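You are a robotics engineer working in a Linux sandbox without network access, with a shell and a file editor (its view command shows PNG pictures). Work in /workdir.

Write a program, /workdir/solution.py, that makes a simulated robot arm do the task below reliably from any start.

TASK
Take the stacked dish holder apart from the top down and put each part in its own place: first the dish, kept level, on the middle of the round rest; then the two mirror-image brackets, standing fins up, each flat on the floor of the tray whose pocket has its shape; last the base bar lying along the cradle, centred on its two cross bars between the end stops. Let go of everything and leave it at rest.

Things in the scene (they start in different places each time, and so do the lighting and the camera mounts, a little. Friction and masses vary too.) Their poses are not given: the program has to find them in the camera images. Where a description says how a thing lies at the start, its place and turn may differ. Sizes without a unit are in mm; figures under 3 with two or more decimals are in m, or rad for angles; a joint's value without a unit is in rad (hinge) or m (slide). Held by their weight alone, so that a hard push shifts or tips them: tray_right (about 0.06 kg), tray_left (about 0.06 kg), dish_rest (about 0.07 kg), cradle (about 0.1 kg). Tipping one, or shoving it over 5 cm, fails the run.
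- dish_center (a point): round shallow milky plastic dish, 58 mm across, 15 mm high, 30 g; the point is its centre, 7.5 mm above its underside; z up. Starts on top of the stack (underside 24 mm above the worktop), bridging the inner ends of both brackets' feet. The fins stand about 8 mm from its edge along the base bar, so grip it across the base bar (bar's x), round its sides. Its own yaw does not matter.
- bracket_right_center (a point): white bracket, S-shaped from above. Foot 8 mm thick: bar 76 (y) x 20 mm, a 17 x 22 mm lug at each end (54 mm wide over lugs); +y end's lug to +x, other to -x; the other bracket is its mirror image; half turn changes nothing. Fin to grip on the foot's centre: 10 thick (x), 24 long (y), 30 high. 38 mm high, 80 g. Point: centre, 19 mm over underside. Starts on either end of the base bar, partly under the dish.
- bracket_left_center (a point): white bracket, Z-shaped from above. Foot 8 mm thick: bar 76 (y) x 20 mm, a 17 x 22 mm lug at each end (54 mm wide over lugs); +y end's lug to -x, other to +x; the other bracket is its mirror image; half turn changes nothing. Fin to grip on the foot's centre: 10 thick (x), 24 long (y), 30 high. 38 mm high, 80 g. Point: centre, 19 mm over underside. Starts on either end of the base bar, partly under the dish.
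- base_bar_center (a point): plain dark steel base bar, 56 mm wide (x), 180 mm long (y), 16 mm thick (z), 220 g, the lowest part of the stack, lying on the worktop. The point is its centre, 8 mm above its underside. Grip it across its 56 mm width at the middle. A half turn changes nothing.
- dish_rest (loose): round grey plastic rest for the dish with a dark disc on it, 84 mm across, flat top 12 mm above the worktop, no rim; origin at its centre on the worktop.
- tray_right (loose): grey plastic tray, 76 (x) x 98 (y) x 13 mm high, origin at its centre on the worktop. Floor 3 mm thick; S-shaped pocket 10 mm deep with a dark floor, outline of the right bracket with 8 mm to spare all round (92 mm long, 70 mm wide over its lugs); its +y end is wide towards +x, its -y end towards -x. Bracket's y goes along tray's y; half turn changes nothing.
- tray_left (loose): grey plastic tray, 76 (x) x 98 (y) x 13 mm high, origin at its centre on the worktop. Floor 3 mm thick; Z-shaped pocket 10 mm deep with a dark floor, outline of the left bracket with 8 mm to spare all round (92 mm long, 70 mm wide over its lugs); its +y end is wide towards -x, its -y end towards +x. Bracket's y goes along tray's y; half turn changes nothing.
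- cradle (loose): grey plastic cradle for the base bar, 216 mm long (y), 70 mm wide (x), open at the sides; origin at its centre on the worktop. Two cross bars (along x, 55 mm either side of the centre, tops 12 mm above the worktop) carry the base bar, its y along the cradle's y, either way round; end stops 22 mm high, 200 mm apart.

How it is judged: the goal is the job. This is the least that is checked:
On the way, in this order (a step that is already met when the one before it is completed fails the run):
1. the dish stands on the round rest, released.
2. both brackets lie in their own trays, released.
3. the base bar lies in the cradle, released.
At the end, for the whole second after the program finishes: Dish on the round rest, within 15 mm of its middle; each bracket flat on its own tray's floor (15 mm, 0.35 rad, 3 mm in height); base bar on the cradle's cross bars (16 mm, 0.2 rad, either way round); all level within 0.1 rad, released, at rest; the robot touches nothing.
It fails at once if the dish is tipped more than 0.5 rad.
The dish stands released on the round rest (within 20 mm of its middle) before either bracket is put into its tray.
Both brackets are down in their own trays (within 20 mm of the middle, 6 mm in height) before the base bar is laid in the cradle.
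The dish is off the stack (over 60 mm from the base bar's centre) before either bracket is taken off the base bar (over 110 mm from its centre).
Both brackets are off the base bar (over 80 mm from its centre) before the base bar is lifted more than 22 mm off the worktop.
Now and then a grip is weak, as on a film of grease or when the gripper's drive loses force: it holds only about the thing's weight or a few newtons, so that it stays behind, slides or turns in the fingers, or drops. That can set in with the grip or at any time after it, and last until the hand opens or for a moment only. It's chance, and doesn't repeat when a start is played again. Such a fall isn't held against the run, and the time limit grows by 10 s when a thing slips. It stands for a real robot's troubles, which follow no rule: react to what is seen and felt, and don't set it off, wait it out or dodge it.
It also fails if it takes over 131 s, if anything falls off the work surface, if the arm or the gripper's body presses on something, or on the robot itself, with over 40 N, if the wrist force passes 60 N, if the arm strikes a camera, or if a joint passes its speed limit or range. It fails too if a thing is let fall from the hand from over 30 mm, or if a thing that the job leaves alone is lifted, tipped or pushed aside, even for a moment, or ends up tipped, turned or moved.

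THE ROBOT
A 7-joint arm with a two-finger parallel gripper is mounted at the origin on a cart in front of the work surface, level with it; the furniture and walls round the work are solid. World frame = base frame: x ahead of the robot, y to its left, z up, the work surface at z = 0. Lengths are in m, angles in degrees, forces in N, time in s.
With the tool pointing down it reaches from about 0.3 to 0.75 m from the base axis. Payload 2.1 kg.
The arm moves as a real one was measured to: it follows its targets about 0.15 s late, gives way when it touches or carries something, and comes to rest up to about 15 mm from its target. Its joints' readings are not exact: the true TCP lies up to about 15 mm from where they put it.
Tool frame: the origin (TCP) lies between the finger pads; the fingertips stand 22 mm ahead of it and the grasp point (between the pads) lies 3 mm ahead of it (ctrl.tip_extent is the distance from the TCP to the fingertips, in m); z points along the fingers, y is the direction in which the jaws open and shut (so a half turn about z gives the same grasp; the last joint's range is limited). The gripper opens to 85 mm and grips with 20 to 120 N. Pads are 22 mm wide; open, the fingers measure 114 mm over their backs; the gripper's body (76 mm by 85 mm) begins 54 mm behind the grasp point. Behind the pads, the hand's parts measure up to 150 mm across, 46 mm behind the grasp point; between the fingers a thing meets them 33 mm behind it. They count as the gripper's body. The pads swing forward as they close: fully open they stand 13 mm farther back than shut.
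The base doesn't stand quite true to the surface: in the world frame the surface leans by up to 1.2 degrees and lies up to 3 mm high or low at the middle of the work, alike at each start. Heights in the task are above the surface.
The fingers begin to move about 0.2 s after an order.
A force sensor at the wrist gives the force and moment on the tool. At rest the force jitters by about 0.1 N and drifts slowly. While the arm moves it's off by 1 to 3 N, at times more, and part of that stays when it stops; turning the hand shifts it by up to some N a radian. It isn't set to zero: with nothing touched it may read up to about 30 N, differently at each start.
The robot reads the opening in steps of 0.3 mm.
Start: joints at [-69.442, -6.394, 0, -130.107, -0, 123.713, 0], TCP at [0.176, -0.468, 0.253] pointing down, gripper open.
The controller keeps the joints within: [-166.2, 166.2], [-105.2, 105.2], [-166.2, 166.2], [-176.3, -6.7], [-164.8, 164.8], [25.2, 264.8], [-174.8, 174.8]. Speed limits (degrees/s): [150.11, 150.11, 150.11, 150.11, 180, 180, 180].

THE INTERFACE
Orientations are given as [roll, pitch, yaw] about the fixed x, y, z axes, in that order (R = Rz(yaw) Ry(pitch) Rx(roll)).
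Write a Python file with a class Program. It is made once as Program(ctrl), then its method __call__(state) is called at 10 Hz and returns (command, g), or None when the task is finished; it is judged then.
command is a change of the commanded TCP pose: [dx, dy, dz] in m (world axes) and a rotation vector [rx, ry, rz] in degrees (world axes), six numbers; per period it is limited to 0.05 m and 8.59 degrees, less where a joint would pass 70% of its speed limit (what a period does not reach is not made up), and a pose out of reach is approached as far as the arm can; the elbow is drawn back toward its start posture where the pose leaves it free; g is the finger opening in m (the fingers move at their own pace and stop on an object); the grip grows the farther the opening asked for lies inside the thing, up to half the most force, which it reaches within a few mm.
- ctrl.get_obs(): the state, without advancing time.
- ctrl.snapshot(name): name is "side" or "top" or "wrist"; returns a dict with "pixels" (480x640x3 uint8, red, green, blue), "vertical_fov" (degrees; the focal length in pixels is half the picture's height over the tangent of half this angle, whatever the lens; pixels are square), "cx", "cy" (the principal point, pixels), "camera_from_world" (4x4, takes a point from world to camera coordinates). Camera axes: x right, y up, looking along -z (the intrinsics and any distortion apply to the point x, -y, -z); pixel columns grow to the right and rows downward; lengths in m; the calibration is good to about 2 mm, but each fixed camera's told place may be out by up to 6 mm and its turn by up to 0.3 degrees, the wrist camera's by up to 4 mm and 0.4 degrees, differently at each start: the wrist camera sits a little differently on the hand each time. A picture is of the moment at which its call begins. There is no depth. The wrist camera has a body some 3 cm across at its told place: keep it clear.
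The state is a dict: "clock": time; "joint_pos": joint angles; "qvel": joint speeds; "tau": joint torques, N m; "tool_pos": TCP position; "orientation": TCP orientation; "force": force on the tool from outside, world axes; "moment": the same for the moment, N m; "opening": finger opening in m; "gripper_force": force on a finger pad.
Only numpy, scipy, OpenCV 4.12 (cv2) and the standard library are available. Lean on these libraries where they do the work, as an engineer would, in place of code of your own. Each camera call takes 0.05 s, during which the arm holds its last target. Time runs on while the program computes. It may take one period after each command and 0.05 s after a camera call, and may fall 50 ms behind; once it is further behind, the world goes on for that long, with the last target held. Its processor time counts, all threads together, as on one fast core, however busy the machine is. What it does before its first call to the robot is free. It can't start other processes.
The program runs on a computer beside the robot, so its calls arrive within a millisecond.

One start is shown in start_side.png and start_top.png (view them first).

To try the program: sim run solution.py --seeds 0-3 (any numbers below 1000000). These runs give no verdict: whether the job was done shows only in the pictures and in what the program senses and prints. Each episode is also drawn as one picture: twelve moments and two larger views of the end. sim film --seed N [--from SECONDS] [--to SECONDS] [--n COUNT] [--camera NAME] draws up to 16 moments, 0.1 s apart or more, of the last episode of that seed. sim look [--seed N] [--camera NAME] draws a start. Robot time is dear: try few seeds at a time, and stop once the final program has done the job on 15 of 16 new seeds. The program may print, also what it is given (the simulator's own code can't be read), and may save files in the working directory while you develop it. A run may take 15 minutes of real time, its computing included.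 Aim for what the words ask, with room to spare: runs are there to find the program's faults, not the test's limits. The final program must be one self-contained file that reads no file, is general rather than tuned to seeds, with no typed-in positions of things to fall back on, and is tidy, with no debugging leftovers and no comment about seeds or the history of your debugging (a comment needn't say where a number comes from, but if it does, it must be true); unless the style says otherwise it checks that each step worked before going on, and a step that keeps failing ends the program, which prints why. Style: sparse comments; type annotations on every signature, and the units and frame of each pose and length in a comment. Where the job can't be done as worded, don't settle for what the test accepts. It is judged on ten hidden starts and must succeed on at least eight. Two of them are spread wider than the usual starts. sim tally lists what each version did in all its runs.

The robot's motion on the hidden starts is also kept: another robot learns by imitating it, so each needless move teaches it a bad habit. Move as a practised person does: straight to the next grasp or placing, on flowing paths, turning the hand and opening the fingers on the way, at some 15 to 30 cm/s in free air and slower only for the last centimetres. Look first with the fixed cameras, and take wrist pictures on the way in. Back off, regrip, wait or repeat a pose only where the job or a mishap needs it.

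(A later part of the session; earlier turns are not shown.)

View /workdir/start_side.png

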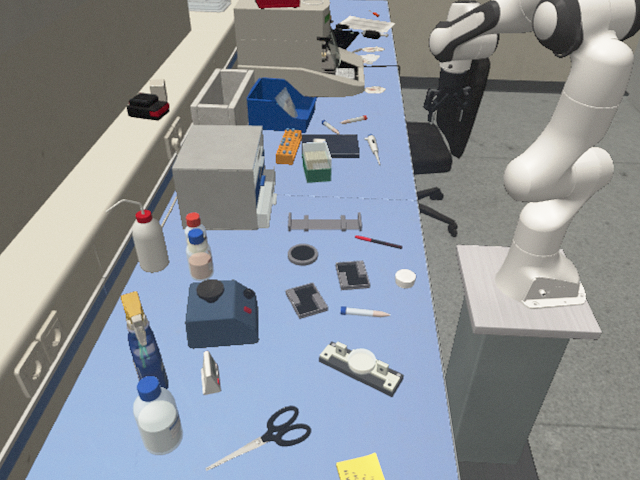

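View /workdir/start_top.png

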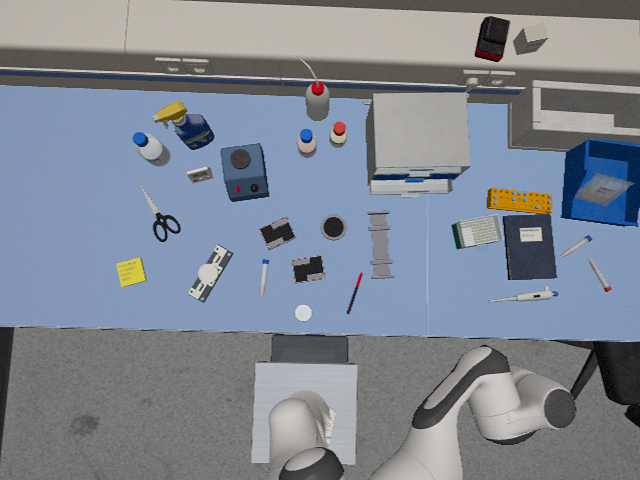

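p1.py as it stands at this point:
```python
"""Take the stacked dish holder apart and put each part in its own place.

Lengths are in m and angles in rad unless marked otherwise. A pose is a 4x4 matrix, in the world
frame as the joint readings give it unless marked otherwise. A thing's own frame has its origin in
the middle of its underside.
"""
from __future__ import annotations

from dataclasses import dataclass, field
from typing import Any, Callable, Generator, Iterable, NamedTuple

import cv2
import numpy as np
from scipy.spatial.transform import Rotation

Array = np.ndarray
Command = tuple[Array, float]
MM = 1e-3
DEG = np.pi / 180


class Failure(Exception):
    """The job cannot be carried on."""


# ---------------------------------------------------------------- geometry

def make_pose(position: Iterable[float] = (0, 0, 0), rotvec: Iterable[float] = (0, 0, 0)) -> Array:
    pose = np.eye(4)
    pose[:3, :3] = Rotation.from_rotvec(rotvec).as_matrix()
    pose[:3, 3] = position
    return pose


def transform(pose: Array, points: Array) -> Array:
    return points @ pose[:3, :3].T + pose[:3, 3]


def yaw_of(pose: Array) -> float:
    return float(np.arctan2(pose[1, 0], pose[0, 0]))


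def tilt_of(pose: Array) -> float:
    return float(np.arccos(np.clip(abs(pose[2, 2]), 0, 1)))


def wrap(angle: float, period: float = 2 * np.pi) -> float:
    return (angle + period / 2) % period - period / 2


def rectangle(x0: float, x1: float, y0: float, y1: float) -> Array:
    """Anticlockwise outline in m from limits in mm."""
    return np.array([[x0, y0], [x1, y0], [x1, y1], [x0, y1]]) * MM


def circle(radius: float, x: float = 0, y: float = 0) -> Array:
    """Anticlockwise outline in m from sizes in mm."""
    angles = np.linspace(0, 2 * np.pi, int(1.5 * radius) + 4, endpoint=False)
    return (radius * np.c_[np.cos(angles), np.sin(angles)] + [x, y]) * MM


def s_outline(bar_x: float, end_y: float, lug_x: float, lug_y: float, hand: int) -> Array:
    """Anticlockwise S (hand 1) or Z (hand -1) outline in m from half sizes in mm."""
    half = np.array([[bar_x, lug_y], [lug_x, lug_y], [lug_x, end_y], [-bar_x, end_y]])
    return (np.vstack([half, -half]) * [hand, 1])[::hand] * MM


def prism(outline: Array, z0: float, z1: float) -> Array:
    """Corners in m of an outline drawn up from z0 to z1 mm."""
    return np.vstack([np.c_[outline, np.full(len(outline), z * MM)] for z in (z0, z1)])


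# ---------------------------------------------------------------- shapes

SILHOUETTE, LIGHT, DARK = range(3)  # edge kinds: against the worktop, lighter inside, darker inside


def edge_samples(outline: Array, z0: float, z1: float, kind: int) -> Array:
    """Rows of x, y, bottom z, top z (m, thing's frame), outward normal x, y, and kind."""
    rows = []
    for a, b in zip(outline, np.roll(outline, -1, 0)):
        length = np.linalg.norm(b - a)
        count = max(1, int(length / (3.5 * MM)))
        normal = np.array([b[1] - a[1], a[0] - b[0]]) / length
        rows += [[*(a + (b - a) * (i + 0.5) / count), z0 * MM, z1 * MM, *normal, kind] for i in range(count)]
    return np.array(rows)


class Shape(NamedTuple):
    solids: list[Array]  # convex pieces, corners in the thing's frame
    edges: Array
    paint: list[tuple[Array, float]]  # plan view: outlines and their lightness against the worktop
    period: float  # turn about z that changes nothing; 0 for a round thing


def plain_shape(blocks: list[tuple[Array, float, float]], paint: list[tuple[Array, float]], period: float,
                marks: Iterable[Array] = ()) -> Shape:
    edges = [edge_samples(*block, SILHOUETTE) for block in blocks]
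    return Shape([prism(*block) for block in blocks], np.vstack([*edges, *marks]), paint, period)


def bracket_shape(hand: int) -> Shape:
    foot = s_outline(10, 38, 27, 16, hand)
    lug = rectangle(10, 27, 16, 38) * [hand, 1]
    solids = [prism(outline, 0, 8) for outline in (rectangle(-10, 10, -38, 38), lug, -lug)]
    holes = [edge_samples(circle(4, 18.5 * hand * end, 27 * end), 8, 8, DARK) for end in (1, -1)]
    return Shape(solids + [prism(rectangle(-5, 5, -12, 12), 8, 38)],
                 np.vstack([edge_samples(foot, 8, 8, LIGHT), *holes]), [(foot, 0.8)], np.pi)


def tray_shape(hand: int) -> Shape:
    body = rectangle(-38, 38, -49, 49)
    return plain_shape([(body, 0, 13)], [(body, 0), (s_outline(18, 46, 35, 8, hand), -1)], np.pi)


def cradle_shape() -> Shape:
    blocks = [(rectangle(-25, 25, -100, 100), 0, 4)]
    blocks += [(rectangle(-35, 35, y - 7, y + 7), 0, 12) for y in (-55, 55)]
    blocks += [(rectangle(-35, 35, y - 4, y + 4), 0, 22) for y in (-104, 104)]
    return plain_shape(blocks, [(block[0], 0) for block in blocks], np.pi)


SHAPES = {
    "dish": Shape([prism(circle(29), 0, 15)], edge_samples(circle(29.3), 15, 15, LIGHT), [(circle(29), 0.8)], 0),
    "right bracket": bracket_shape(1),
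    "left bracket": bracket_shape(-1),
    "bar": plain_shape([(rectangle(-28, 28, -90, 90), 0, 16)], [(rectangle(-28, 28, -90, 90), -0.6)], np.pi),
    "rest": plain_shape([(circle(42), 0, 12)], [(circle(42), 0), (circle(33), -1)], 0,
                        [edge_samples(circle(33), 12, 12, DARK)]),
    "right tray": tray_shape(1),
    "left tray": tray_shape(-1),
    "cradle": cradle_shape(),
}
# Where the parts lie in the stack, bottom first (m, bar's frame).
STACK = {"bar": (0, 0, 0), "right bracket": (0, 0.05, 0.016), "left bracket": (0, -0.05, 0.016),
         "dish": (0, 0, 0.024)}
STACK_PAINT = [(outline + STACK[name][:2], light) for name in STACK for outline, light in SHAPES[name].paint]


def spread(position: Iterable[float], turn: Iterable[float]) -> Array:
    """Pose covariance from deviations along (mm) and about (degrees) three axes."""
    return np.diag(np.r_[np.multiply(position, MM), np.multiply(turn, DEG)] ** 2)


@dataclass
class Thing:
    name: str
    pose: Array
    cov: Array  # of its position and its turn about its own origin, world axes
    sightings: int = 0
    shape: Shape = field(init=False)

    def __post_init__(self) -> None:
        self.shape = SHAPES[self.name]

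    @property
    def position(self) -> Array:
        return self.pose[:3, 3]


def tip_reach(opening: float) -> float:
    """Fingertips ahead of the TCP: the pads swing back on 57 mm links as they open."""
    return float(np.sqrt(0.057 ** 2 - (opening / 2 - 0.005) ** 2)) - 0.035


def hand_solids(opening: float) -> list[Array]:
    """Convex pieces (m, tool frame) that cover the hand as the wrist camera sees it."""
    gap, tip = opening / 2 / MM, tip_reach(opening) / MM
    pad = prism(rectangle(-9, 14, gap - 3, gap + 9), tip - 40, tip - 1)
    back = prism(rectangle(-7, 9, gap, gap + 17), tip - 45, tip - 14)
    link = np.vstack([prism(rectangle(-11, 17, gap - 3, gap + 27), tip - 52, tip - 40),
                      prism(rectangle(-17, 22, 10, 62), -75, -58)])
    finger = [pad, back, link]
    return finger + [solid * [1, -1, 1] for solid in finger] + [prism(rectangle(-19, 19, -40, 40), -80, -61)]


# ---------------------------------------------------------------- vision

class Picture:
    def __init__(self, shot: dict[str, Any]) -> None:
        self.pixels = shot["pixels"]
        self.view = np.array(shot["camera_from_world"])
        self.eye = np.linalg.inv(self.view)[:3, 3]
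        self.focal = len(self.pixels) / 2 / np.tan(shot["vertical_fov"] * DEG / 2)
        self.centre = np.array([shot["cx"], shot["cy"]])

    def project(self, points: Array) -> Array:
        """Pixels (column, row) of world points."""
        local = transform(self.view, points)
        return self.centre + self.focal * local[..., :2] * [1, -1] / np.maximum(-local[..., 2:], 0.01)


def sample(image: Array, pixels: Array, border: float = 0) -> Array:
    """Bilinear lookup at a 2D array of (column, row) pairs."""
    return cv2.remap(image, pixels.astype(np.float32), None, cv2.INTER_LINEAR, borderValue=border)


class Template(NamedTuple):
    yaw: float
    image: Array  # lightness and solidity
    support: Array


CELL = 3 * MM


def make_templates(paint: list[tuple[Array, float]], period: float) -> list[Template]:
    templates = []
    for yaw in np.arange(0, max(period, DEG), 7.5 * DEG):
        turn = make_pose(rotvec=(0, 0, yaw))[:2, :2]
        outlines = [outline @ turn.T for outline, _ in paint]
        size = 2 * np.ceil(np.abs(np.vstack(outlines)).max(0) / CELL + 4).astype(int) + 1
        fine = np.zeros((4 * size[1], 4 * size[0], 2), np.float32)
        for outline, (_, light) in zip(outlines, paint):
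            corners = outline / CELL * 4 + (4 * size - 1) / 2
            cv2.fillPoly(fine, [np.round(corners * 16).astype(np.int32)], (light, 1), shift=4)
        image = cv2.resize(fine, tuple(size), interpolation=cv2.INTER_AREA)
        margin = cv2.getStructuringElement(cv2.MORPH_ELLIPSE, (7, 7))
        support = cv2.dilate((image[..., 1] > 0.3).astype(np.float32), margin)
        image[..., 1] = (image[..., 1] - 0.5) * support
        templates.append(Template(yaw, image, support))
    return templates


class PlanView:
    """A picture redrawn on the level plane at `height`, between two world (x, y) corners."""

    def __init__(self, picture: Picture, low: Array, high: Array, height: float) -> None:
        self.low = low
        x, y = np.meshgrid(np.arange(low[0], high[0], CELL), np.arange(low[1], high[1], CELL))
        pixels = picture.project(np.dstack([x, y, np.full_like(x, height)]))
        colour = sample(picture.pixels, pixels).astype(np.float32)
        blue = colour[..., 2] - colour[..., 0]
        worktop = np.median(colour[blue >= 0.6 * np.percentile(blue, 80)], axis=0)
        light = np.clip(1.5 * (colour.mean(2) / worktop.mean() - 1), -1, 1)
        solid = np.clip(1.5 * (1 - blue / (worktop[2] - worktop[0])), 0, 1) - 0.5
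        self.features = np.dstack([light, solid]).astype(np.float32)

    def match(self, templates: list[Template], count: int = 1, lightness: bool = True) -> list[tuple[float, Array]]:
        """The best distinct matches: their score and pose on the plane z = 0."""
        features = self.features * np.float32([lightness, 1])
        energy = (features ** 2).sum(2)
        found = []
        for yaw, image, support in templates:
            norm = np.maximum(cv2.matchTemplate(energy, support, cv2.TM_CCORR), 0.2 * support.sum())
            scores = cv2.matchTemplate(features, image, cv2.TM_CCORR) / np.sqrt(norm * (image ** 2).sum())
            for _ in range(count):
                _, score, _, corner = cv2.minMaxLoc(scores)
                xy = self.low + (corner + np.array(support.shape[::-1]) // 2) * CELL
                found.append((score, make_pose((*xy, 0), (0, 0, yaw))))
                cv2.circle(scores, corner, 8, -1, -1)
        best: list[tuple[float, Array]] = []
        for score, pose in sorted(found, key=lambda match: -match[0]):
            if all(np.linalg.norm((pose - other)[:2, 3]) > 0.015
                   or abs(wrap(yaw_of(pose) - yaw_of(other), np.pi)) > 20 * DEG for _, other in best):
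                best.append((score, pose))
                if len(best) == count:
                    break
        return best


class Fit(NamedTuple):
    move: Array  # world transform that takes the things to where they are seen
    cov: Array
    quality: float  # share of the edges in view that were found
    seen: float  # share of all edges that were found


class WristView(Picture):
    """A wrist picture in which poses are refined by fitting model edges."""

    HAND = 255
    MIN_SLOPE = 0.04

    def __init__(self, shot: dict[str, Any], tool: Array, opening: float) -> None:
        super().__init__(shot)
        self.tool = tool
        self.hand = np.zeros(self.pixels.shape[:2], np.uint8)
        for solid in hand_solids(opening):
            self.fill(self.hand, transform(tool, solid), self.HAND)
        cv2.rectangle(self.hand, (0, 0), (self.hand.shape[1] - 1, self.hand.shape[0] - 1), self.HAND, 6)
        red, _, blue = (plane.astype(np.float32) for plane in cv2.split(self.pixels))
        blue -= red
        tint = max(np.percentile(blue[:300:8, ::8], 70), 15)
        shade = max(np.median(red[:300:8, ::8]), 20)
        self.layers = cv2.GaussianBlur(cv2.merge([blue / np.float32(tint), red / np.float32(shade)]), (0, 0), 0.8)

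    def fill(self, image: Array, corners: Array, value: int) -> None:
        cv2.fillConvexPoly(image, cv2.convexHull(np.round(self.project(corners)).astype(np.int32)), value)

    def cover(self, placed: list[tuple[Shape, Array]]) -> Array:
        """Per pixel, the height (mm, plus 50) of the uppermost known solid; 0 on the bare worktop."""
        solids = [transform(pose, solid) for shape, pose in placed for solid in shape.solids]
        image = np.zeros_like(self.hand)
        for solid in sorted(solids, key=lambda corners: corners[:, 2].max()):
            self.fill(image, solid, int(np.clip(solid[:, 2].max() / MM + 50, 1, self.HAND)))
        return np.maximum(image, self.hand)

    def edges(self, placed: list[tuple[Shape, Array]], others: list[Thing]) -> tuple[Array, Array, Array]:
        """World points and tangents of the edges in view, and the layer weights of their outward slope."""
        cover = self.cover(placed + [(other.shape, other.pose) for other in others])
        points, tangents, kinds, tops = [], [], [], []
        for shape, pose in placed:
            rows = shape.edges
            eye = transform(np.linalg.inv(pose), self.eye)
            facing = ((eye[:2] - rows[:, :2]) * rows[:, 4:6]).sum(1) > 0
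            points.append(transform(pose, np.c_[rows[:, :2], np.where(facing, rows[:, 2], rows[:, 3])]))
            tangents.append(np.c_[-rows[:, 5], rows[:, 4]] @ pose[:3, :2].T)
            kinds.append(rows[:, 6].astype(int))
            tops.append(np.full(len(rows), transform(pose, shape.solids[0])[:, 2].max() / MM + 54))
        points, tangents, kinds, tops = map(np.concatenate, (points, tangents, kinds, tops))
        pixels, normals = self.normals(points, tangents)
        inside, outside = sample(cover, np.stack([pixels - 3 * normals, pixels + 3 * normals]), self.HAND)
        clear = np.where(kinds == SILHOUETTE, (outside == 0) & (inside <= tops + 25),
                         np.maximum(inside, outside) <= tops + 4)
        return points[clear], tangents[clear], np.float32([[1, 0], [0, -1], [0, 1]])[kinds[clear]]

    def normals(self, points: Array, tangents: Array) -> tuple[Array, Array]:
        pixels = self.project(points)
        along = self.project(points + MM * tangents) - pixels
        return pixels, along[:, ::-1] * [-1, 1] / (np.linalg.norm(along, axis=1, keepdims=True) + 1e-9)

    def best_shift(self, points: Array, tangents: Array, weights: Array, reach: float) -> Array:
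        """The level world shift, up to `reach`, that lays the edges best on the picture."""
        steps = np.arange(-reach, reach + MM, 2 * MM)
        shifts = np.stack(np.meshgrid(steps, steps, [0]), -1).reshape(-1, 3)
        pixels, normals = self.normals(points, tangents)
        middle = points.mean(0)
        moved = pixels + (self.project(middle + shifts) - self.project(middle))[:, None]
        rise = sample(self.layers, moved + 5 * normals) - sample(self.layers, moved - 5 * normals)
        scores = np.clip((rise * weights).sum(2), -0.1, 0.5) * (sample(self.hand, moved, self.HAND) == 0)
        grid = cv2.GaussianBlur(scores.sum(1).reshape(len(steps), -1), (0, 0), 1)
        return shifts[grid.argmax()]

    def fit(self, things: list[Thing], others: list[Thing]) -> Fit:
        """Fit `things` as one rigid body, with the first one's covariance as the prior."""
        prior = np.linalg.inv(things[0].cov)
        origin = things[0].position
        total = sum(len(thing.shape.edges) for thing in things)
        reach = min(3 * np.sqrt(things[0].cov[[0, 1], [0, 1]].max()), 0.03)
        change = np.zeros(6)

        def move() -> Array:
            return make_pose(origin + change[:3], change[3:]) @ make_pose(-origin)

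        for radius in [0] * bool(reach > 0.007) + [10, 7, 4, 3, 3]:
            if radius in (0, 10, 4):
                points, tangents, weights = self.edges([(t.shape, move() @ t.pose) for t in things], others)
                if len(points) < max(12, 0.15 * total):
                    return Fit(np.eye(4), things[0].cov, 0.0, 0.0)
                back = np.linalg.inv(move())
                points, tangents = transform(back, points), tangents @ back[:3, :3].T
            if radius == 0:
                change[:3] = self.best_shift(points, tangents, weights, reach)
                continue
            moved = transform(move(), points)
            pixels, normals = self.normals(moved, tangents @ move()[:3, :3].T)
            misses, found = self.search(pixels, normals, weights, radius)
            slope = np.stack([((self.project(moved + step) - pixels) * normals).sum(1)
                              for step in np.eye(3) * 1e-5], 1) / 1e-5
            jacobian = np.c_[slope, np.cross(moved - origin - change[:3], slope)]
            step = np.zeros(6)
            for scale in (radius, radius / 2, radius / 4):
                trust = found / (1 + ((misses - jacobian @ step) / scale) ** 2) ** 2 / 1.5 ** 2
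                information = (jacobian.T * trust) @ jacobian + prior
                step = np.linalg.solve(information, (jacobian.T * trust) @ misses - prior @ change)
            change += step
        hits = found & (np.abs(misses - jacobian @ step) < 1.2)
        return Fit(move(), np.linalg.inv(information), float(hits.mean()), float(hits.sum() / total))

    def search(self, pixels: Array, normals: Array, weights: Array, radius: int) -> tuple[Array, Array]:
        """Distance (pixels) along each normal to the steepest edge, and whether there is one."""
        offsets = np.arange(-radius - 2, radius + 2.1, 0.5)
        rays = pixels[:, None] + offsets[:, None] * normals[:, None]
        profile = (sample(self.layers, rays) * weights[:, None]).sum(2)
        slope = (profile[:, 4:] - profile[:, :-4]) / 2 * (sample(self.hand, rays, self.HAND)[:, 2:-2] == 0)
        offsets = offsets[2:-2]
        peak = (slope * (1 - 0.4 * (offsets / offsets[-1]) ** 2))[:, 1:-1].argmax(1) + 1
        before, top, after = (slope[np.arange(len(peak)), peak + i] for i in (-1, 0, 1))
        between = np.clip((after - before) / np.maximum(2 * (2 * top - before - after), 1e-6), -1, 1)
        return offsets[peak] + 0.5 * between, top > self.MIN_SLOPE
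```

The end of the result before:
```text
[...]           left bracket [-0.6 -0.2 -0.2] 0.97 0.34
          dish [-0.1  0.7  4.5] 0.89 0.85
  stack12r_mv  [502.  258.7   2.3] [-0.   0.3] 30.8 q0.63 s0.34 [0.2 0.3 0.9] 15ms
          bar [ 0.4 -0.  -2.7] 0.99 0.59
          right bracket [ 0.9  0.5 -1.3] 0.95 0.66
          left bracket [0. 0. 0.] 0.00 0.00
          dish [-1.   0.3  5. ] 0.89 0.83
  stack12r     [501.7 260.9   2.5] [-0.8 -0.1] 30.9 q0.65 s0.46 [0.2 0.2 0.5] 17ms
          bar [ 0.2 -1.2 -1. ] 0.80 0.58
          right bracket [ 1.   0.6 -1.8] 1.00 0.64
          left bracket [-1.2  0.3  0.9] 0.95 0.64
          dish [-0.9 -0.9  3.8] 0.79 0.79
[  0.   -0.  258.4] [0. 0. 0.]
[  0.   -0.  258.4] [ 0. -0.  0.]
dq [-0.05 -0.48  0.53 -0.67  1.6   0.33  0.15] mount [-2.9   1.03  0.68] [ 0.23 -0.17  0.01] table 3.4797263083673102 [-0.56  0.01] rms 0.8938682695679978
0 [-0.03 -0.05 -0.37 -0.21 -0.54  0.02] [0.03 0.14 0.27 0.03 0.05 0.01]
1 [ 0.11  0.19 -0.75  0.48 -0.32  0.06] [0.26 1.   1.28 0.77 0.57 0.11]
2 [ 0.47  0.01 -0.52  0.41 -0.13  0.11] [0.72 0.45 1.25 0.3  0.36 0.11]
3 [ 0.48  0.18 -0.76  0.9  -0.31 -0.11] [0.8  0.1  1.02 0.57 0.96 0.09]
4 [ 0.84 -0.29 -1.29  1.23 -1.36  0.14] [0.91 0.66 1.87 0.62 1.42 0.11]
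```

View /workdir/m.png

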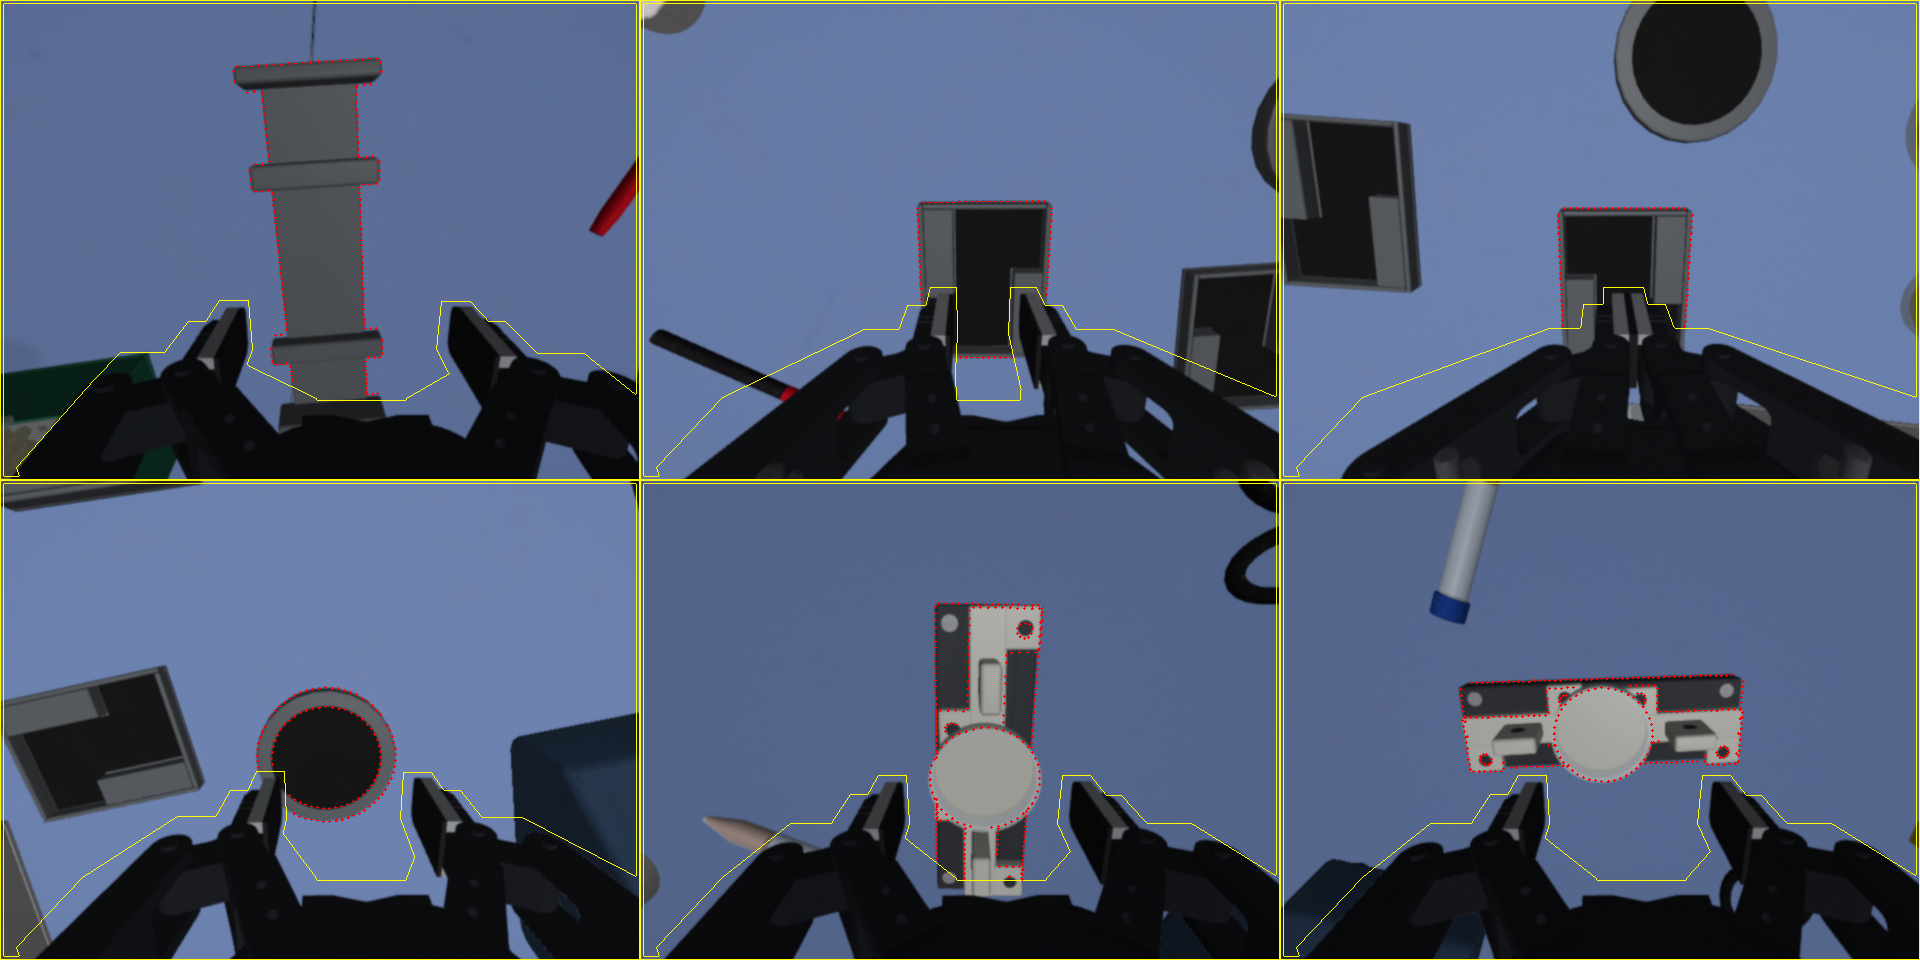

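```bash
cd /workdir; python3 - <<'E'
s=open('p1.py').read()
s=s.replace('edge_samples(circle(29.3), 15','edge_samples(circle(30), 15')
s=s.replace('''    sightings: int = 0
''','''    seen_from: Array | None = None  # tool pose at its last sighting by the wrist camera
''').replace('@dataclass\nclass Thing','@dataclass(eq=False)\nclass Thing')
s=s.replace('''def fit(self, things: list[Thing], others: list[Thing]) -> Fit:
        """Fit `things` as one rigid body, with the first one's covariance as the prior."""
        prior = np.linalg.inv(things[0].cov)''','''def fit(self, things: list[Thing], others: list[Thing], cov: Array) -> Fit:
        """Fit `things` as one rigid body; `cov` is the prior covariance of the first one's pose."""
        prior = np.linalg.inv(cov)''').replace('np.sqrt(things[0].cov[','np.sqrt(cov[').replace('np.eye(4), things[0].cov','np.eye(4), cov')
s=s.replace('''    seen: float  # share of all edges that were found
''','''    seen: float  # share of all edges that were found

    @property
    def good(self) -> bool:
        return self.quality > 0.62 and self.seen > 0.22
''')
s=s.replace('from dataclasses','from collections import Counter\nfrom dataclasses').replace('Callable, Generator, Iterable,','Callable, Iterable, Iterator,')
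s=s.replace("Command = tuple[Array, float]\n","Command = tuple[Array, float]\nSteps = Iterator[Command]\n")
s=s.replace('''    """The job cannot be carried on."""
''','''    """The job cannot be carried on."""


class Mishap(Exception):
    """A part is not where it should be and has to be found and picked up again."""

    def __init__(self, part: Thing, reason: str) -> None:
        super().__init__(f"the {part.name} {reason}")
        self.part = part
''')
open('p1.py','w').write(s)
E
cat > p2.py <<'E'


class Clearance:
    """Distance from world (x, y) points to what stands on the worktop in a plan view."""

    def __init__(self, plan: PlanView, things: Iterable[Thing]) -> None:
        self.low = plan.low
        taken = ((plan.features[..., 1] > 0) | (np.abs(plan.features[..., 0]) > 0.4)).astype(np.uint8)
        self.anything = cv2.distanceTransform(1 - taken, cv2.DIST_L2, 5) * CELL
        for thing in things:
            corners = transform(thing.pose, np.vstack(thing.shape.solids))[:, :2]
            hull = cv2.convexHull(np.round((corners - self.low) / CELL).astype(np.int32))
            cv2.fillConvexPoly(taken, hull, 0)
            cv2.polylines(taken, [hull], True, 0, 7)
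        # Clutter wider than 6 cm counts as too tall to pass over; beyond the worktop's near edge there is none.
        taken[:, :int((0.33 - self.low[0]) / CELL)] = 0
        taken = cv2.morphologyEx(taken, cv2.MORPH_CLOSE, np.ones((3, 3), np.uint8))
        taken = cv2.morphologyEx(taken, cv2.MORPH_OPEN, cv2.getStructuringElement(cv2.MORPH_ELLIPSE, (21, 21)))
        self.bulky = cv2.distanceTransform(1 - taken, cv2.DIST_L2, 5) * CELL

    def to_anything(self, points: Array) -> Array:
        return sample(self.anything, (points[None] - self.low) / CELL, 1)[0]

    def to_bulky(self, points: Array) -> Array:
        return sample(self.bulky, (points[None] - self.low) / CELL, 1)[0]

    def bow(self, start: Array, end: Array) -> Array:
        """The least sideways offset (world x, y) of a path's middle that clears bulky things and the base."""
        side = (end - start)[::-1] * [1, -1] / max(np.linalg.norm(end - start), 0.15)
        share = np.linspace(0, 1, 25)[:, None]

        def cost(offset: float) -> float:
            path = start + share * (end - start) + 4 * share * (1 - share) * offset * side
            near = np.maximum(0.11 - self.to_bulky(path), 0) + np.maximum(0.37 - np.linalg.norm(path, axis=1), 0)
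            return float(np.mean(near ** 2) + 0.01 * offset ** 2)

        return min(np.linspace(-0.12, 0.12, 25), key=cost) * side


# ---------------------------------------------------------------- motion

DOWN = make_pose(rotvec=(np.pi, 0, 0))


def to_coords(tool: Array, near_yaw: float) -> Array:
    """World x, y, z, yaw, and lean about x and y, of a tool pose that points roughly down."""
    axis = np.cross([0, 0, -1], tool[:3, 2])
    lean = axis / np.sinc(tilt_of(tool) / np.pi)
    yaw = yaw_of(make_pose(rotvec=-lean) @ tool)
    return np.r_[tool[:3, 3], near_yaw + wrap(yaw - near_yaw), lean[:2]]


def from_coords(coords: Array) -> Array:
    return make_pose(coords[:3], (*coords[4:], 0)) @ make_pose(rotvec=(0, 0, coords[3])) @ DOWN


class Arm:
    """Leads a reference pose along smooth paths and trims the commands so that the TCP follows it."""

    LAG = 0.24  # s from the reference to the TCP
    SPEED, ACCEL = 0.28, 0.55  # level travel, m/s and m/s^2
    CLIMB, CLIMB_ACCEL = 0.17, 0.7
    SINK = 0.11  # m/s while the level travel ends
    TURN_RADIUS = 0.17  # m of travel that one rad of turn counts as
    TRIM_STEP = np.r_[[4 * MM] * 3, [1.2 * DEG] * 3]
    TRIM_LIMIT = np.r_[[20 * MM] * 3, [4 * DEG] * 3]

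    def __init__(self, state: dict[str, Any]) -> None:
        self.ref = np.r_[state["tool_pos"], state["orientation"][2] * DEG, 0, 0]  # coordinates as in to_coords
        self.rate = np.zeros(6)
        self.trim = np.zeros(6)
        self.sent = from_coords(self.ref)
        self.clock = state["clock"] - 0.1
        self.history = [np.r_[self.clock, self.ref]]
        self.grip = state["opening"]
        self.sense(state)

    def sense(self, state: dict[str, Any]) -> None:
        self.dt = float(np.clip(state["clock"] - self.clock, 0.1, 0.15))
        self.clock = state["clock"]
        self.opening = state["opening"]
        self.force = np.array(state["force"])
        self.tool = make_pose(state["tool_pos"])
        self.tool[:3, :3] = Rotation.from_euler("xyz", state["orientation"], degrees=True).as_matrix()
        self.at = to_coords(self.tool, self.ref[3])
        times, *tracks = np.transpose(self.history)
        self.error = np.array([np.interp(self.clock - self.LAG, times, track) for track in tracks]) - self.at

    def step(self, ref: Array, trim: bool = True) -> Command:
        """Move the reference to `ref`. Trimming must be off while the hand touches something."""
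        if trim:
            speed = np.linalg.norm(self.history[-1][1:4] - self.history[-3:][0][1:4]) / 0.2
            gain = 0.12 + 0.25 / (1 + (speed / 0.1) ** 2)
            self.trim += gain * np.clip(self.error, -self.TRIM_STEP, self.TRIM_STEP)
            self.trim = np.clip(self.trim, -self.TRIM_LIMIT, self.TRIM_LIMIT)
        self.rate = (ref - self.ref) / self.dt
        self.ref = ref
        self.history = self.history[-9:] + [np.r_[self.clock, ref]]
        previous, self.sent = self.sent, from_coords(ref + self.trim)
        turn = Rotation.from_matrix(self.sent[:3, :3] @ previous[:3, :3].T).as_rotvec(degrees=True)
        return np.r_[(self.sent - previous)[:3, 3], turn], self.grip

    def hold(self) -> Command:
        return self.step(self.ref, trim=False)

    def ease_off(self) -> None:
        """After a touch, stop pressing on."""
        self.ref = np.r_[self.ref[:2], max(self.ref[2], self.at[2] - MM), self.ref[3:]]

    def brake(self) -> Steps:
        rate = self.rate
        if np.linalg.norm(rate[:3]) > 0.05:
            for share in (0.6, 0.25):
                yield self.step(self.ref + share * rate * [1, 1, rate[2] > 0, 1, 1, 1] * self.dt)

    def next_height(self, want: float, floor: float) -> float:
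        gap = want - self.ref[2]
        ease = self.CLIMB_ACCEL * (0.7 if gap > 0 else 0.35)
        speed = np.sqrt((ease * self.dt / 2) ** 2 + 2 * ease * abs(gap)) - ease * self.dt / 2
        rate = np.sign(gap) * min(speed, self.CLIMB, abs(gap) / self.dt)
        rate = np.clip(rate, min(self.rate[2], 0) - self.CLIMB_ACCEL * self.dt,
                       max(self.rate[2], 0) + self.CLIMB_ACCEL * self.dt)
        return max(self.ref[2] + rate * self.dt, min(floor, self.ref[2]))

    def glide(self, goal: Callable[[], Array], bow: Array, leave: float, cruise: float, entry: float,
              ready: Callable[[], bool]) -> Steps:
        """Rise, cross and come down to `goal` (tool coordinates, read afresh at each step) in one sweep.

        Level travel starts at world height `leave` and goes on at `cruise`, bowed by `bow` (world x, y).
        The last `entry` of the descent is made only when the hand is lined up and `ready`.
        """
        start, aim = self.ref.copy(), goal()
        length = max(np.linalg.norm((aim - start) * [1, 1, 0, *[self.TURN_RADIUS] * 3]), MM)
        done = speed = waited = 0.0
        while True:
            aim = aim + 0.6 * (goal() - aim)
            if speed or self.ref[2] >= min(leave, cruise - 3 * MM):
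                half = self.ACCEL * self.dt / 2
                stopping = np.sqrt(half ** 2 + 2 * self.ACCEL * (length - done)) - half
                speed = max(min(speed + 2 * half, self.SPEED, stopping), 0.01)
                done = min(done + speed * self.dt, length)
            share, left = done / length, length - done
            ref = start + share * (aim - start)
            ref[:2] += 4 * share * (1 - share) * bow
            time_left = max(np.sqrt(2 * left / self.ACCEL), left / self.SPEED)
            floor = aim[2] + entry + self.SINK * time_left
            if left < MM:
                waited += self.dt
                off = np.linalg.norm((self.error + goal() - ref) * [1, 1, 0, 0.05, 0, 0])
                if ready() and off < (2.5 + waited) * MM or self.ref[2] < aim[2] + entry - 4 * MM:
                    floor = -np.inf
            ref[2] = self.next_height(cruise if floor >= cruise or not speed else aim[2], floor)
            yield self.step(ref)
            if left < MM and abs(ref[2] - aim[2]) < 0.5 * MM or waited > 4:
                return


# ---------------------------------------------------------------- task

class Job(NamedTuple):
    """How a part is handled. Heights are above its underside, `seat` above the holder's."""
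    holder: str
    width: float  # between the pads
    gap: float  # opening on the way in and out
    tips: float  # height of the fingertips in the grip
    top: float  # height of the part
    lift: float  # rise before it may move sideways
    seat: float  # height of what it is put on
    rim: float  # height of what it must clear to get there, above the seat
    slack: float  # how far from the holder's middle it may end


JOBS = {
    "dish": Job("rest", 0.058, 0.076, 0.0035, 0.015, 0.028, 0.012, 0.002, 0.011),
    "right bracket": Job("right tray", 0.010, 0.034, 0.015, 0.038, 0.014, 0.003, 0.010, 0.012),
    "left bracket": Job("left tray", 0.010, 0.034, 0.015, 0.038, 0.014, 0.003, 0.010, 0.012),
    "bar": Job("cradle", 0.056, 0.074, 0.004, 0.016, 0.022, 0.012, 0.010, 0.012),
}
BENCH = np.array([[0.24, -0.6], [0.87, 0.6]])  # world (x, y) corners of the area that is searched
CARRY_HEIGHT = 0.066  # of a carried part's underside above the worktop
TRAVEL_HEIGHT = 0.12  # of the empty hand's TCP above the worktop
SEARCH_HEIGHT = 0.16
CAMERA_BEHIND = 0.072  # wrist camera from the TCP, along tool -x
SQUEEZE = 0.008
TOUCH, BUMP = 2.5, 10.0  # N
MAX_TRIES = 6
UNSEEN = spread((10, 10, 8), (2, 2, 5))
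LOOSE = spread((6, 6, 10), (12, 12, 10))


class Program:
    def __init__(self, ctrl: Any) -> None:
        cv2.setNumThreads(1)
        self.ctrl = ctrl
        self.templates = {name: make_templates(shape.paint, shape.period) for name, shape in SHAPES.items()}
        self.templates["stack"] = make_templates(STACK_PAINT, 2 * np.pi)
        self.things: dict[str, Thing] = {}
        self.placed: set[Thing] = set()
        self.unchecked: Thing | None = None  # the part last let go of, until it is seen in its place
        self.in_hand = np.eye(4)  # pose of the held part, tool frame
        self.leave = 0.0  # world height of the TCP at which the fingers are clear of the last part
        self.last_look = -np.inf
        self.arm: Arm | None = None
        self.steps = self.run()

    def __call__(self, state: dict[str, Any]) -> Command | None:
        if self.arm is None:
            self.arm = Arm(state)
        else:
            self.arm.sense(state)
        try:
            return next(self.steps, None)
        except Failure as failure:
            print(f"Stopped: {failure}.")
            return None

    def run(self) -> Steps:
        self.survey()
        dish, bar, rest = (self.things[name] for name in ("dish", "bar", "rest"))
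        brackets = sorted((self.things["right bracket"], self.things["left bracket"]),
                          key=lambda bracket: np.linalg.norm(bracket.position - rest.position))
        tries: Counter[Thing] = Counter()
        lost = None
        while True:
            try:
                if lost:
                    yield from self.find_again(lost)
                    lost = None
                for part in (dish, *brackets, bar):
                    if part not in self.placed:
                        yield from self.pick(part)
                        yield from self.place(part)
                yield from self.withdraw()
                print("All four parts are in their places.")
                return
            except Mishap as mishap:
                lost = mishap.part
                self.placed.discard(lost)
                tries[lost] += 1
                if tries[lost] == MAX_TRIES:
                    raise Failure(f"{mishap}; that was try {MAX_TRIES}") from mishap
                print(f"Trying again: {mishap}.")

    # ------------------------------------------------------------ looking

    def survey(self) -> None:
        """Find the stack and the holders with the top camera."""
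        plan = PlanView(Picture(self.ctrl.snapshot("top")), *BENCH, 0.014)
        for name in ("stack", "rest", "right tray", "left tray", "cradle"):
            (score, pose), = plan.match(self.templates[name], lightness=name != "cradle")
            if score < 0.6 or any(np.linalg.norm(t.position - pose[:3, 3]) < 0.03 for t in self.things.values()):
                raise Failure(f"the top camera does not show the {name}")
            for member, offset in (STACK if name == "stack" else {name: (0, 0, 0)}).items():
                self.things[member] = Thing(member, pose @ make_pose(offset), UNSEEN)
        self.clearance = Clearance(plan, self.things.values())

    def look(self) -> WristView:
        self.last_look = self.arm.clock
        return WristView(self.ctrl.snapshot("wrist"), self.arm.tool, self.arm.opening)

    def look_due(self, thing: Thing) -> bool:
        near = np.linalg.norm(thing.position[:2] - self.arm.at[:2]) < 0.2
        return near and self.arm.clock - self.last_look > 0.3

    def others(self, *things: Thing) -> list[Thing]:
        return [thing for thing in self.things.values() if thing not in things]

    def moved_since(self, thing: Thing) -> float:
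        """The hand's travel since the thing was last seen, its turn included."""
        if thing.seen_from is None:
            return np.inf
        change = np.linalg.inv(thing.seen_from) @ self.arm.tool
        return float(np.linalg.norm(change[:3, 3]) + 0.1 * abs(yaw_of(change)))

    def track(self, view: WristView, *things: Thing) -> bool:
        """Update things that lie still together. The error of the joint readings drifts as the arm moves."""
        travel = min(self.moved_since(things[0]), 0.25)
        cov = things[0].cov + spread([0.5 + 30 * travel] * 3, [0.1 + 2 * travel] * 2 + [0.3 + 4 * travel])
        fit = view.fit(list(things), self.others(*things), cov)
        if fit.quality and not fit.good:
            fit = view.fit(list(things), self.others(*things), cov + UNSEEN)
        if fit.good:
            for thing in things:
                thing.pose, thing.cov, thing.seen_from = fit.move @ thing.pose, fit.cov, view.tool
        return fit.good

    def track_part(self, view: WristView, part: Thing) -> None:
        """Update a part to be picked, helped by what still lies stacked with it."""
        bar = self.things["bar"]
        stack = [self.things[name] for name in STACK if self.on_bar(self.things[name])]
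        if part is not bar and part in stack:
            first, before = bar.seen_from is None, bar.position
            if self.track(view, *stack):
                part.cov = spread((3, 3, 0.7), (0.3, 0.3, 3))
                for thing in self.others(*stack) if first else ():
                    thing.pose = make_pose(bar.position - before) @ thing.pose
        self.track(view, part)

    def on_bar(self, part: Thing) -> bool:
        """Whether a part lies as it was stacked."""
        seat = self.things["bar"].pose @ make_pose(STACK[part.name])
        lean = tilt_of(np.linalg.inv(seat) @ part.pose)
        return np.linalg.norm(part.position - seat[:3, 3]) < 0.008 and lean < 3 * DEG

    def track_held(self, view: WristView, part: Thing) -> None:
        """Update the part's pose in the hand, where it may have slid or turned about the pads."""
        axes = np.kron(np.eye(2), view.tool[:3, :3])
        pivot = make_pose((0, 0, tip_reach(self.arm.opening) - 0.008))
        part.pose = view.tool @ self.in_hand
        fit = view.fit([part], [], axes @ spread((1.5, 1.5, 0.7), (0.3, 0.4, 1)) @ axes.T)
        best = (fit.quality + 0.1, fit.move @ part.pose) if fit.good else (0.75, part.pose)
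        if fit.quality < 0.75:
            for pitch in np.array([0, 12, -12, 26, -26]) * DEG:
                turned = view.tool @ pivot @ make_pose(rotvec=(0, pitch, 0)) @ np.linalg.inv(pivot) @ self.in_hand
                fit = view.fit([Thing(part.name, turned, LOOSE)], [], axes @ spread((4, 1, 6), (1, 8, 1)) @ axes.T)
                if fit.good and fit.quality > best[0]:
                    best = (fit.quality, fit.move @ turned)
        part.pose = best[1]
        self.in_hand = np.linalg.inv(view.tool) @ part.pose

    def misplacement(self, part: Thing) -> str | None:
        """What is wrong with the way a part lies in its holder, if anything."""
        job = JOBS[part.name]
        lie = np.linalg.inv(self.things[job.holder].pose) @ part.pose
        if np.linalg.norm(lie[:2, 3]) > job.slack:
            return f"is off the middle of the {job.holder}"
        if part.shape.period and abs(wrap(yaw_of(lie), np.pi)) > 9 * DEG:
            return f"lies askew in the {job.holder}"
        if lie[2, 3] - job.seat > 5 * MM or tilt_of(lie) > 5.5 * DEG:
            return f"does not lie flat on the {job.holder}"
        return None

    def check_last_placing(self) -> None:
        """On the way up, look at the part that was just let go of."""
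        part = self.unchecked
        if part is None or self.arm.at[2] < self.leave + 0.01:
            return
        self.unchecked = None
        view = self.look()
        part.cov, part.seen_from = spread((2, 2, 3), (3, 3, 2)), view.tool
        self.track(view, self.things[JOBS[part.name].holder])
        fault = self.misplacement(part) if self.track(view, part) else "is not seen where it was put"
        if fault:
            raise Mishap(part, fault)

    def spot(self, view: WristView, part: Thing) -> bool:
        """Search a wrist picture for a part that may lie anywhere near where it is thought to be."""
        ground = self.things[JOBS[part.name].holder].position[2]
        reach = 0.11 + np.abs(part.shape.solids[0][:, :2]).max()
        plan = PlanView(view, part.position[:2] - reach, part.position[:2] + reach, ground + 0.016)
        guesses = [part.pose] + [make_pose((0, 0, ground + 0.005)) @ pose
                                 for _, pose in plan.match(self.templates[part.name], 4)]
        best = None
        for pose in guesses:
            for _ in range(2):
                fit = view.fit([Thing(part.name, pose, LOOSE)], [], LOOSE)
                pose = fit.move @ pose
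            if fit.good and pose[2, 3] > ground - 0.012 and (best is None or fit.seen > best[0].seen):
                best = (fit, pose)
        if best:
            part.pose, part.cov, part.seen_from = best[1], best[0].cov, view.tool
        return best is not None

    # ------------------------------------------------------------ moving

    def worktop(self, part: Thing) -> float:
        """World height of the worktop, as seen at the part's holder."""
        return self.things[JOBS[part.name].holder].position[2]

    def choose_turn(self, tool_at: Callable[[float], Array], turns: Iterable[float],
                    extra: Callable[[Array], float] = lambda tool: 0.0) -> Callable[[], Array]:
        """Of equivalent tool poses, take the one with least turning that suits the last joint and the camera."""
        def cost(option: tuple[float, float]) -> float:
            tool, yaw = tool_at(option[0]), option[1]
            last_joint = abs(np.arctan2(tool[1, 3], tool[0, 3]) - yaw)
            camera = transform(tool, np.array([[-CAMERA_BEHIND, 0, 0]]))[:, :2]
            return (abs(yaw - self.arm.ref[3]) + 0.3 * last_joint + 9 * (last_joint > 155 * DEG)
                    + 2 * (self.clearance.to_bulky(camera)[0] < 0.015) + extra(tool))

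        options = [(turn, to_coords(tool_at(turn), self.arm.ref[3])[3] + lap)
                   for turn in turns for lap in (0, 2 * np.pi, -2 * np.pi)]
        turn, yaw = min(options, key=cost)
        return lambda: to_coords(tool_at(turn), yaw)

    def grasp_goal(self, part: Thing) -> Callable[[], Array]:
        job = JOBS[part.name]
        height = job.tips + tip_reach(job.width)

        def tool_at(turn: float) -> Array:
            return part.pose @ make_pose((0, 0, height), (0, 0, turn)) @ DOWN

        def crowding(tool: Array) -> float:
            fingers = transform(tool, np.array([[x, y, 0] for x in (-0.01, 0.01) for y in (-0.046, 0.046)]))
            return 300 * np.maximum(0.012 - self.clearance.to_anything(fingers[:, :2]), 0).sum()

        if part.shape.period:
            return self.choose_turn(tool_at, (np.pi / 2, -np.pi / 2))
        bar = self.things["bar"]
        if np.linalg.norm((part.position - bar.position)[:2]) < 0.04:
            across = yaw_of(bar.pose) - yaw_of(part.pose)
            return self.choose_turn(tool_at, (across + np.pi / 2, across - np.pi / 2))
        return self.choose_turn(tool_at, np.arange(0, 360, 15) * DEG, crowding)

    def seat_goal(self, part: Thing) -> Callable[[], Array]:
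        job = JOBS[part.name]
        holder = self.things[job.holder]

        def tool_at(turn: float) -> Array:
            return holder.pose @ make_pose((0, 0, job.seat), (0, 0, turn)) @ np.linalg.inv(self.in_hand)

        as_held = yaw_of(part.pose) - yaw_of(holder.pose)
        return self.choose_turn(tool_at, (0, np.pi) if part.shape.period else as_held + np.arange(0, 360, 30) * DEG)

    def glide(self, goal: Callable[[], Array], cruise: float, entry: float = 0.0,
              ready: Callable[[], bool] = lambda: True) -> Steps:
        bow = self.clearance.bow(self.arm.ref[:2], goal()[:2])
        return self.arm.glide(goal, bow, self.leave, max(cruise, self.arm.ref[2]), entry, ready)

    def pick(self, part: Thing) -> Steps:
        arm, job = self.arm, JOBS[part.name]
        goal = self.grasp_goal(part)
        entry = job.top - job.tips + 0.004
        free = arm.force
        for command in self.glide(goal, self.worktop(part) + TRAVEL_HEIGHT, entry,
                                  lambda: self.moved_since(part) < 0.09):
            yield command
            self.check_last_placing()
            if arm.at[2] > self.leave + 0.005:
                arm.grip = job.gap
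            above = arm.at[2] - goal()[2]
            if above > entry + 0.01:
                free = arm.force
            elif arm.force[2] - free[2] > BUMP:
                arm.ease_off()
                self.leave = arm.ref[2] + 0.02
                raise Mishap(part, "was not reached: the fingers came down on something")
            if self.look_due(part) and self.unchecked is None and above > 0.02:
                self.track_part(self.look(), part)
        self.leave = goal()[2] + entry
        if arm.ref[2] > goal()[2] + 3 * MM:
            raise Mishap(part, "is not seen by the wrist camera")

        arm.grip = job.width - SQUEEZE
        for _ in range(15):
            before = arm.opening
            yield arm.step(arm.ref, trim=arm.opening > job.gap - 2 * MM)
            if arm.opening < job.width + 4 * MM and before - arm.opening < 2 * MM:
                break
        if abs(arm.opening - job.width) > 4 * MM:
            raise Mishap(part, "is not between the fingers")
        self.in_hand = np.linalg.inv(arm.tool) @ part.pose
        self.in_hand[1, 3] = 0
        self.leave = arm.ref[2] + job.lift

    def check_grip(self, part: Thing) -> None:
        if self.arm.opening < JOBS[part.name].width - 4 * MM:
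            raise Mishap(part, "slipped out of the fingers")
        part.pose = self.arm.tool @ self.in_hand

    def place(self, part: Thing) -> Steps:
        arm, job = self.arm, JOBS[part.name]
        holder = self.things[job.holder]
        goal = self.seat_goal(part)
        for _ in range(3):
            yield from self.carry(part, goal)
            arm.ease_off()
            if arm.at[2] - goal()[2] < 4 * MM:
                break
            view = self.look()
            self.track_held(view, part)
            self.track(view, holder)
            if self.misplacement(part) is None:
                break
            self.leave = arm.ref[2] + 0.01

        arm.grip = job.gap
        for _ in range(15):
            yield arm.hold()
            if arm.opening > job.width + 3 * MM:
                break
        else:
            raise Failure("the fingers do not open")
        self.leave = arm.at[2] + job.top - job.tips
        self.placed.add(part)
        self.unchecked = part

    def carry(self, part: Thing, goal: Callable[[], Array]) -> Steps:
        """Take the held part to its holder and lower it until it touches."""
        arm, job = self.arm, JOBS[part.name]
        holder = self.things[job.holder]
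        entry = job.rim + 0.006
        cruise = goal()[2] - job.seat + CARRY_HEIGHT
        free, lifted = arm.force, False
        for command in self.glide(goal, cruise, entry, lambda: self.moved_since(holder) < 0.25):
            yield command
            self.check_grip(part)
            above = arm.at[2] - goal()[2]
            if above > entry or arm.rate[2] > 0:
                free = arm.force
            elif arm.force[2] - free[2] > TOUCH and lifted:
                return
            if not lifted and arm.at[2] > self.leave - 0.005:
                lifted = True
                self.track_held(self.look(), part)
            elif lifted and self.look_due(holder) and above > 0.018:
                view = self.look()
                self.track_held(view, part)
                self.track(view, holder)
        if arm.ref[2] > goal()[2] + 3 * MM:
            raise Failure(f"the wrist camera does not show the {job.holder}")
        while arm.force[2] - free[2] < TOUCH and arm.ref[2] > goal()[2] - 0.02:
            yield arm.step(arm.ref - [0, 0, 0.015 * arm.dt, 0, 0, 0], trim=False)
            self.check_grip(part)

    def find_again(self, part: Thing) -> Steps:
        """Open the hand, and look for the part from above."""
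        arm = self.arm
        self.unchecked = None
        arm.grip = JOBS[part.name].gap
        yield from arm.brake()
        height = self.worktop(part) + SEARCH_HEIGHT
        above = np.r_[part.position[:2], height, arm.ref[3], 0, 0]
        yield from self.glide(lambda: above, height)
        yield arm.step(arm.ref)
        if not self.spot(self.look(), part):
            raise Mishap(part, "cannot be found")

    def withdraw(self) -> Steps:
        """Lift the hand clear of the last part."""
        arm = self.arm
        height = self.leave + 0.05
        while arm.at[2] < height - 0.005:
            yield arm.step(np.r_[arm.ref[:2], arm.next_height(height, -np.inf), arm.ref[3:]])
            self.check_last_placing()
E
cat > dbg.py <<'E'

import pickle as _pk, zlib as _z, traceback as _tb
_P=Program
_fit=WristView.fit
_L={'rows':[],'fits':[],'pics':[],'ev':[]}
def _f(self,things,others,cov):
    r=_fit(self,things,others,cov); _L['fits'].append((_L['t'],len(_L['pics'])-1,[(t.name,r.move@t.pose) for t in things],r.quality,r.seen,np.sqrt(np.diag(r.cov)),[(t.name,t.pose) for t in others])); return r
WristView.fit=_f
class _C:
    def __init__(s,c): s.c=c
    def snapshot(s,n):
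        r=s.c.snapshot(n); _L['pics'].append((n,_L['t'],r,_L['st'])); return r
class Program(_P):
    def __init__(s,c): super().__init__(_C(c)); s.raw=c
    def misplacement(s,part):
        job=JOBS[part.name];lie=np.linalg.inv(s.things[job.holder].pose)@part.pose
        print(f"{s.arm.clock:.1f} lie {part.name}: {np.round((lie[:3,3]-[0,0,job.seat])*1e3,1)} yaw {wrap(yaw_of(lie),np.pi)/DEG*bool(part.shape.period):.1f} tilt {tilt_of(lie)/DEG:.1f} q {_L['fits'][-1][3]:.2f}/{_L['fits'][-1][4]:.2f}")
        return super().misplacement(part)
    def __call__(s,st):
        _L['t']=st['clock'];_L['st']=st
        try: r=super().__call__(st)
        except Exception: print(_tb.format_exc()); r=None
        g=s.steps;ph=[]
        while g is not None and getattr(g,'gi_frame',None): ph.append(g.gi_code.co_name); g=g.gi_yieldfrom
        _L['rows'].append((st,s.arm.ref.copy(),s.arm.at.copy(),s.arm.trim.copy(),s.arm.error.copy(),s.arm.grip,'/'.join(ph[1:]),s.in_hand.copy()))
        if r is None or len(_L['rows'])%150==0:
            k=_z.crc32(_L['pics'][0][2]['camera_from_world'].tobytes())
            if r is None: _L['end']=[s.raw.snapshot(n) for n in('top','side')]; _L['things']={n:t.pose for n,t in s.things.items()}
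            _pk.dump(_L,open(f'/workdir/d/k{k}.pkl','wb')); print('KEY',k)
        return r
E
cat > go.sh <<'E'
#!/bin/bash
cd /workdir; [ -f p1.py ] && cat p1.py p2.py > solution.py; cat solution.py ${2:-/dev/null} dbg.py > dev.py
sim run dev.py --seeds $1 > log.txt; grep -v KEY log.txt
python3 - <<'P'
import re,os
for b in re.split(r'(?m)^(?=seed \d+:)',open('log.txt').read())[1:]:
    k=re.search(r'KEY (\d+)',b)
    if k: os.rename(f'd/k{k[1]}.pkl','d/r%s.pkl'%re.match(r'seed (\d+)',b)[1])
P
E
cat > show.py <<'E'
import pickle,sys,numpy as np
L=pickle.load(open(f'd/r{sys.argv[1]}.pkl','rb'));a,b=map(float,sys.argv[2:4])
f=lambda v,p=1:' '.join(f'{x:6.{p}f}' for x in v);U=np.r_[[1e3]*3,[57.3]*3]
for st,ref,at,trim,err,g,ph,ih in L['rows']:
    t=st['clock']
    if a<=t<=b:
        print(f'{t:5.2f} {ph:12s} ref',f((ref*U)[:4],0),'z',f'{at[2]*1e3:5.1f}','err',f(err*U),'F',f(st['force']),f"o {st['opening']*1e3:.1f}/{g*1e3:.0f} gf {st['gripper_force']:.0f}")
        if len(sys.argv)>4:
          for tt,i,th,q,s,sd,_ in L['fits']:
            if tt==t: P=th[0][1];print(f'        > pic{i} {th[0][0]}x{len(th)}',f(P[:3,3]*1e3),'tilt',f(P[:2,2]*57.3),f'yaw {np.arctan2(P[1,0],P[0,0])*57.3:.1f} q{q:.2f} s{s:.2f}')
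E
chmod +x go.sh; ./go.sh 0; python3 show.py 0 0 18 f
```

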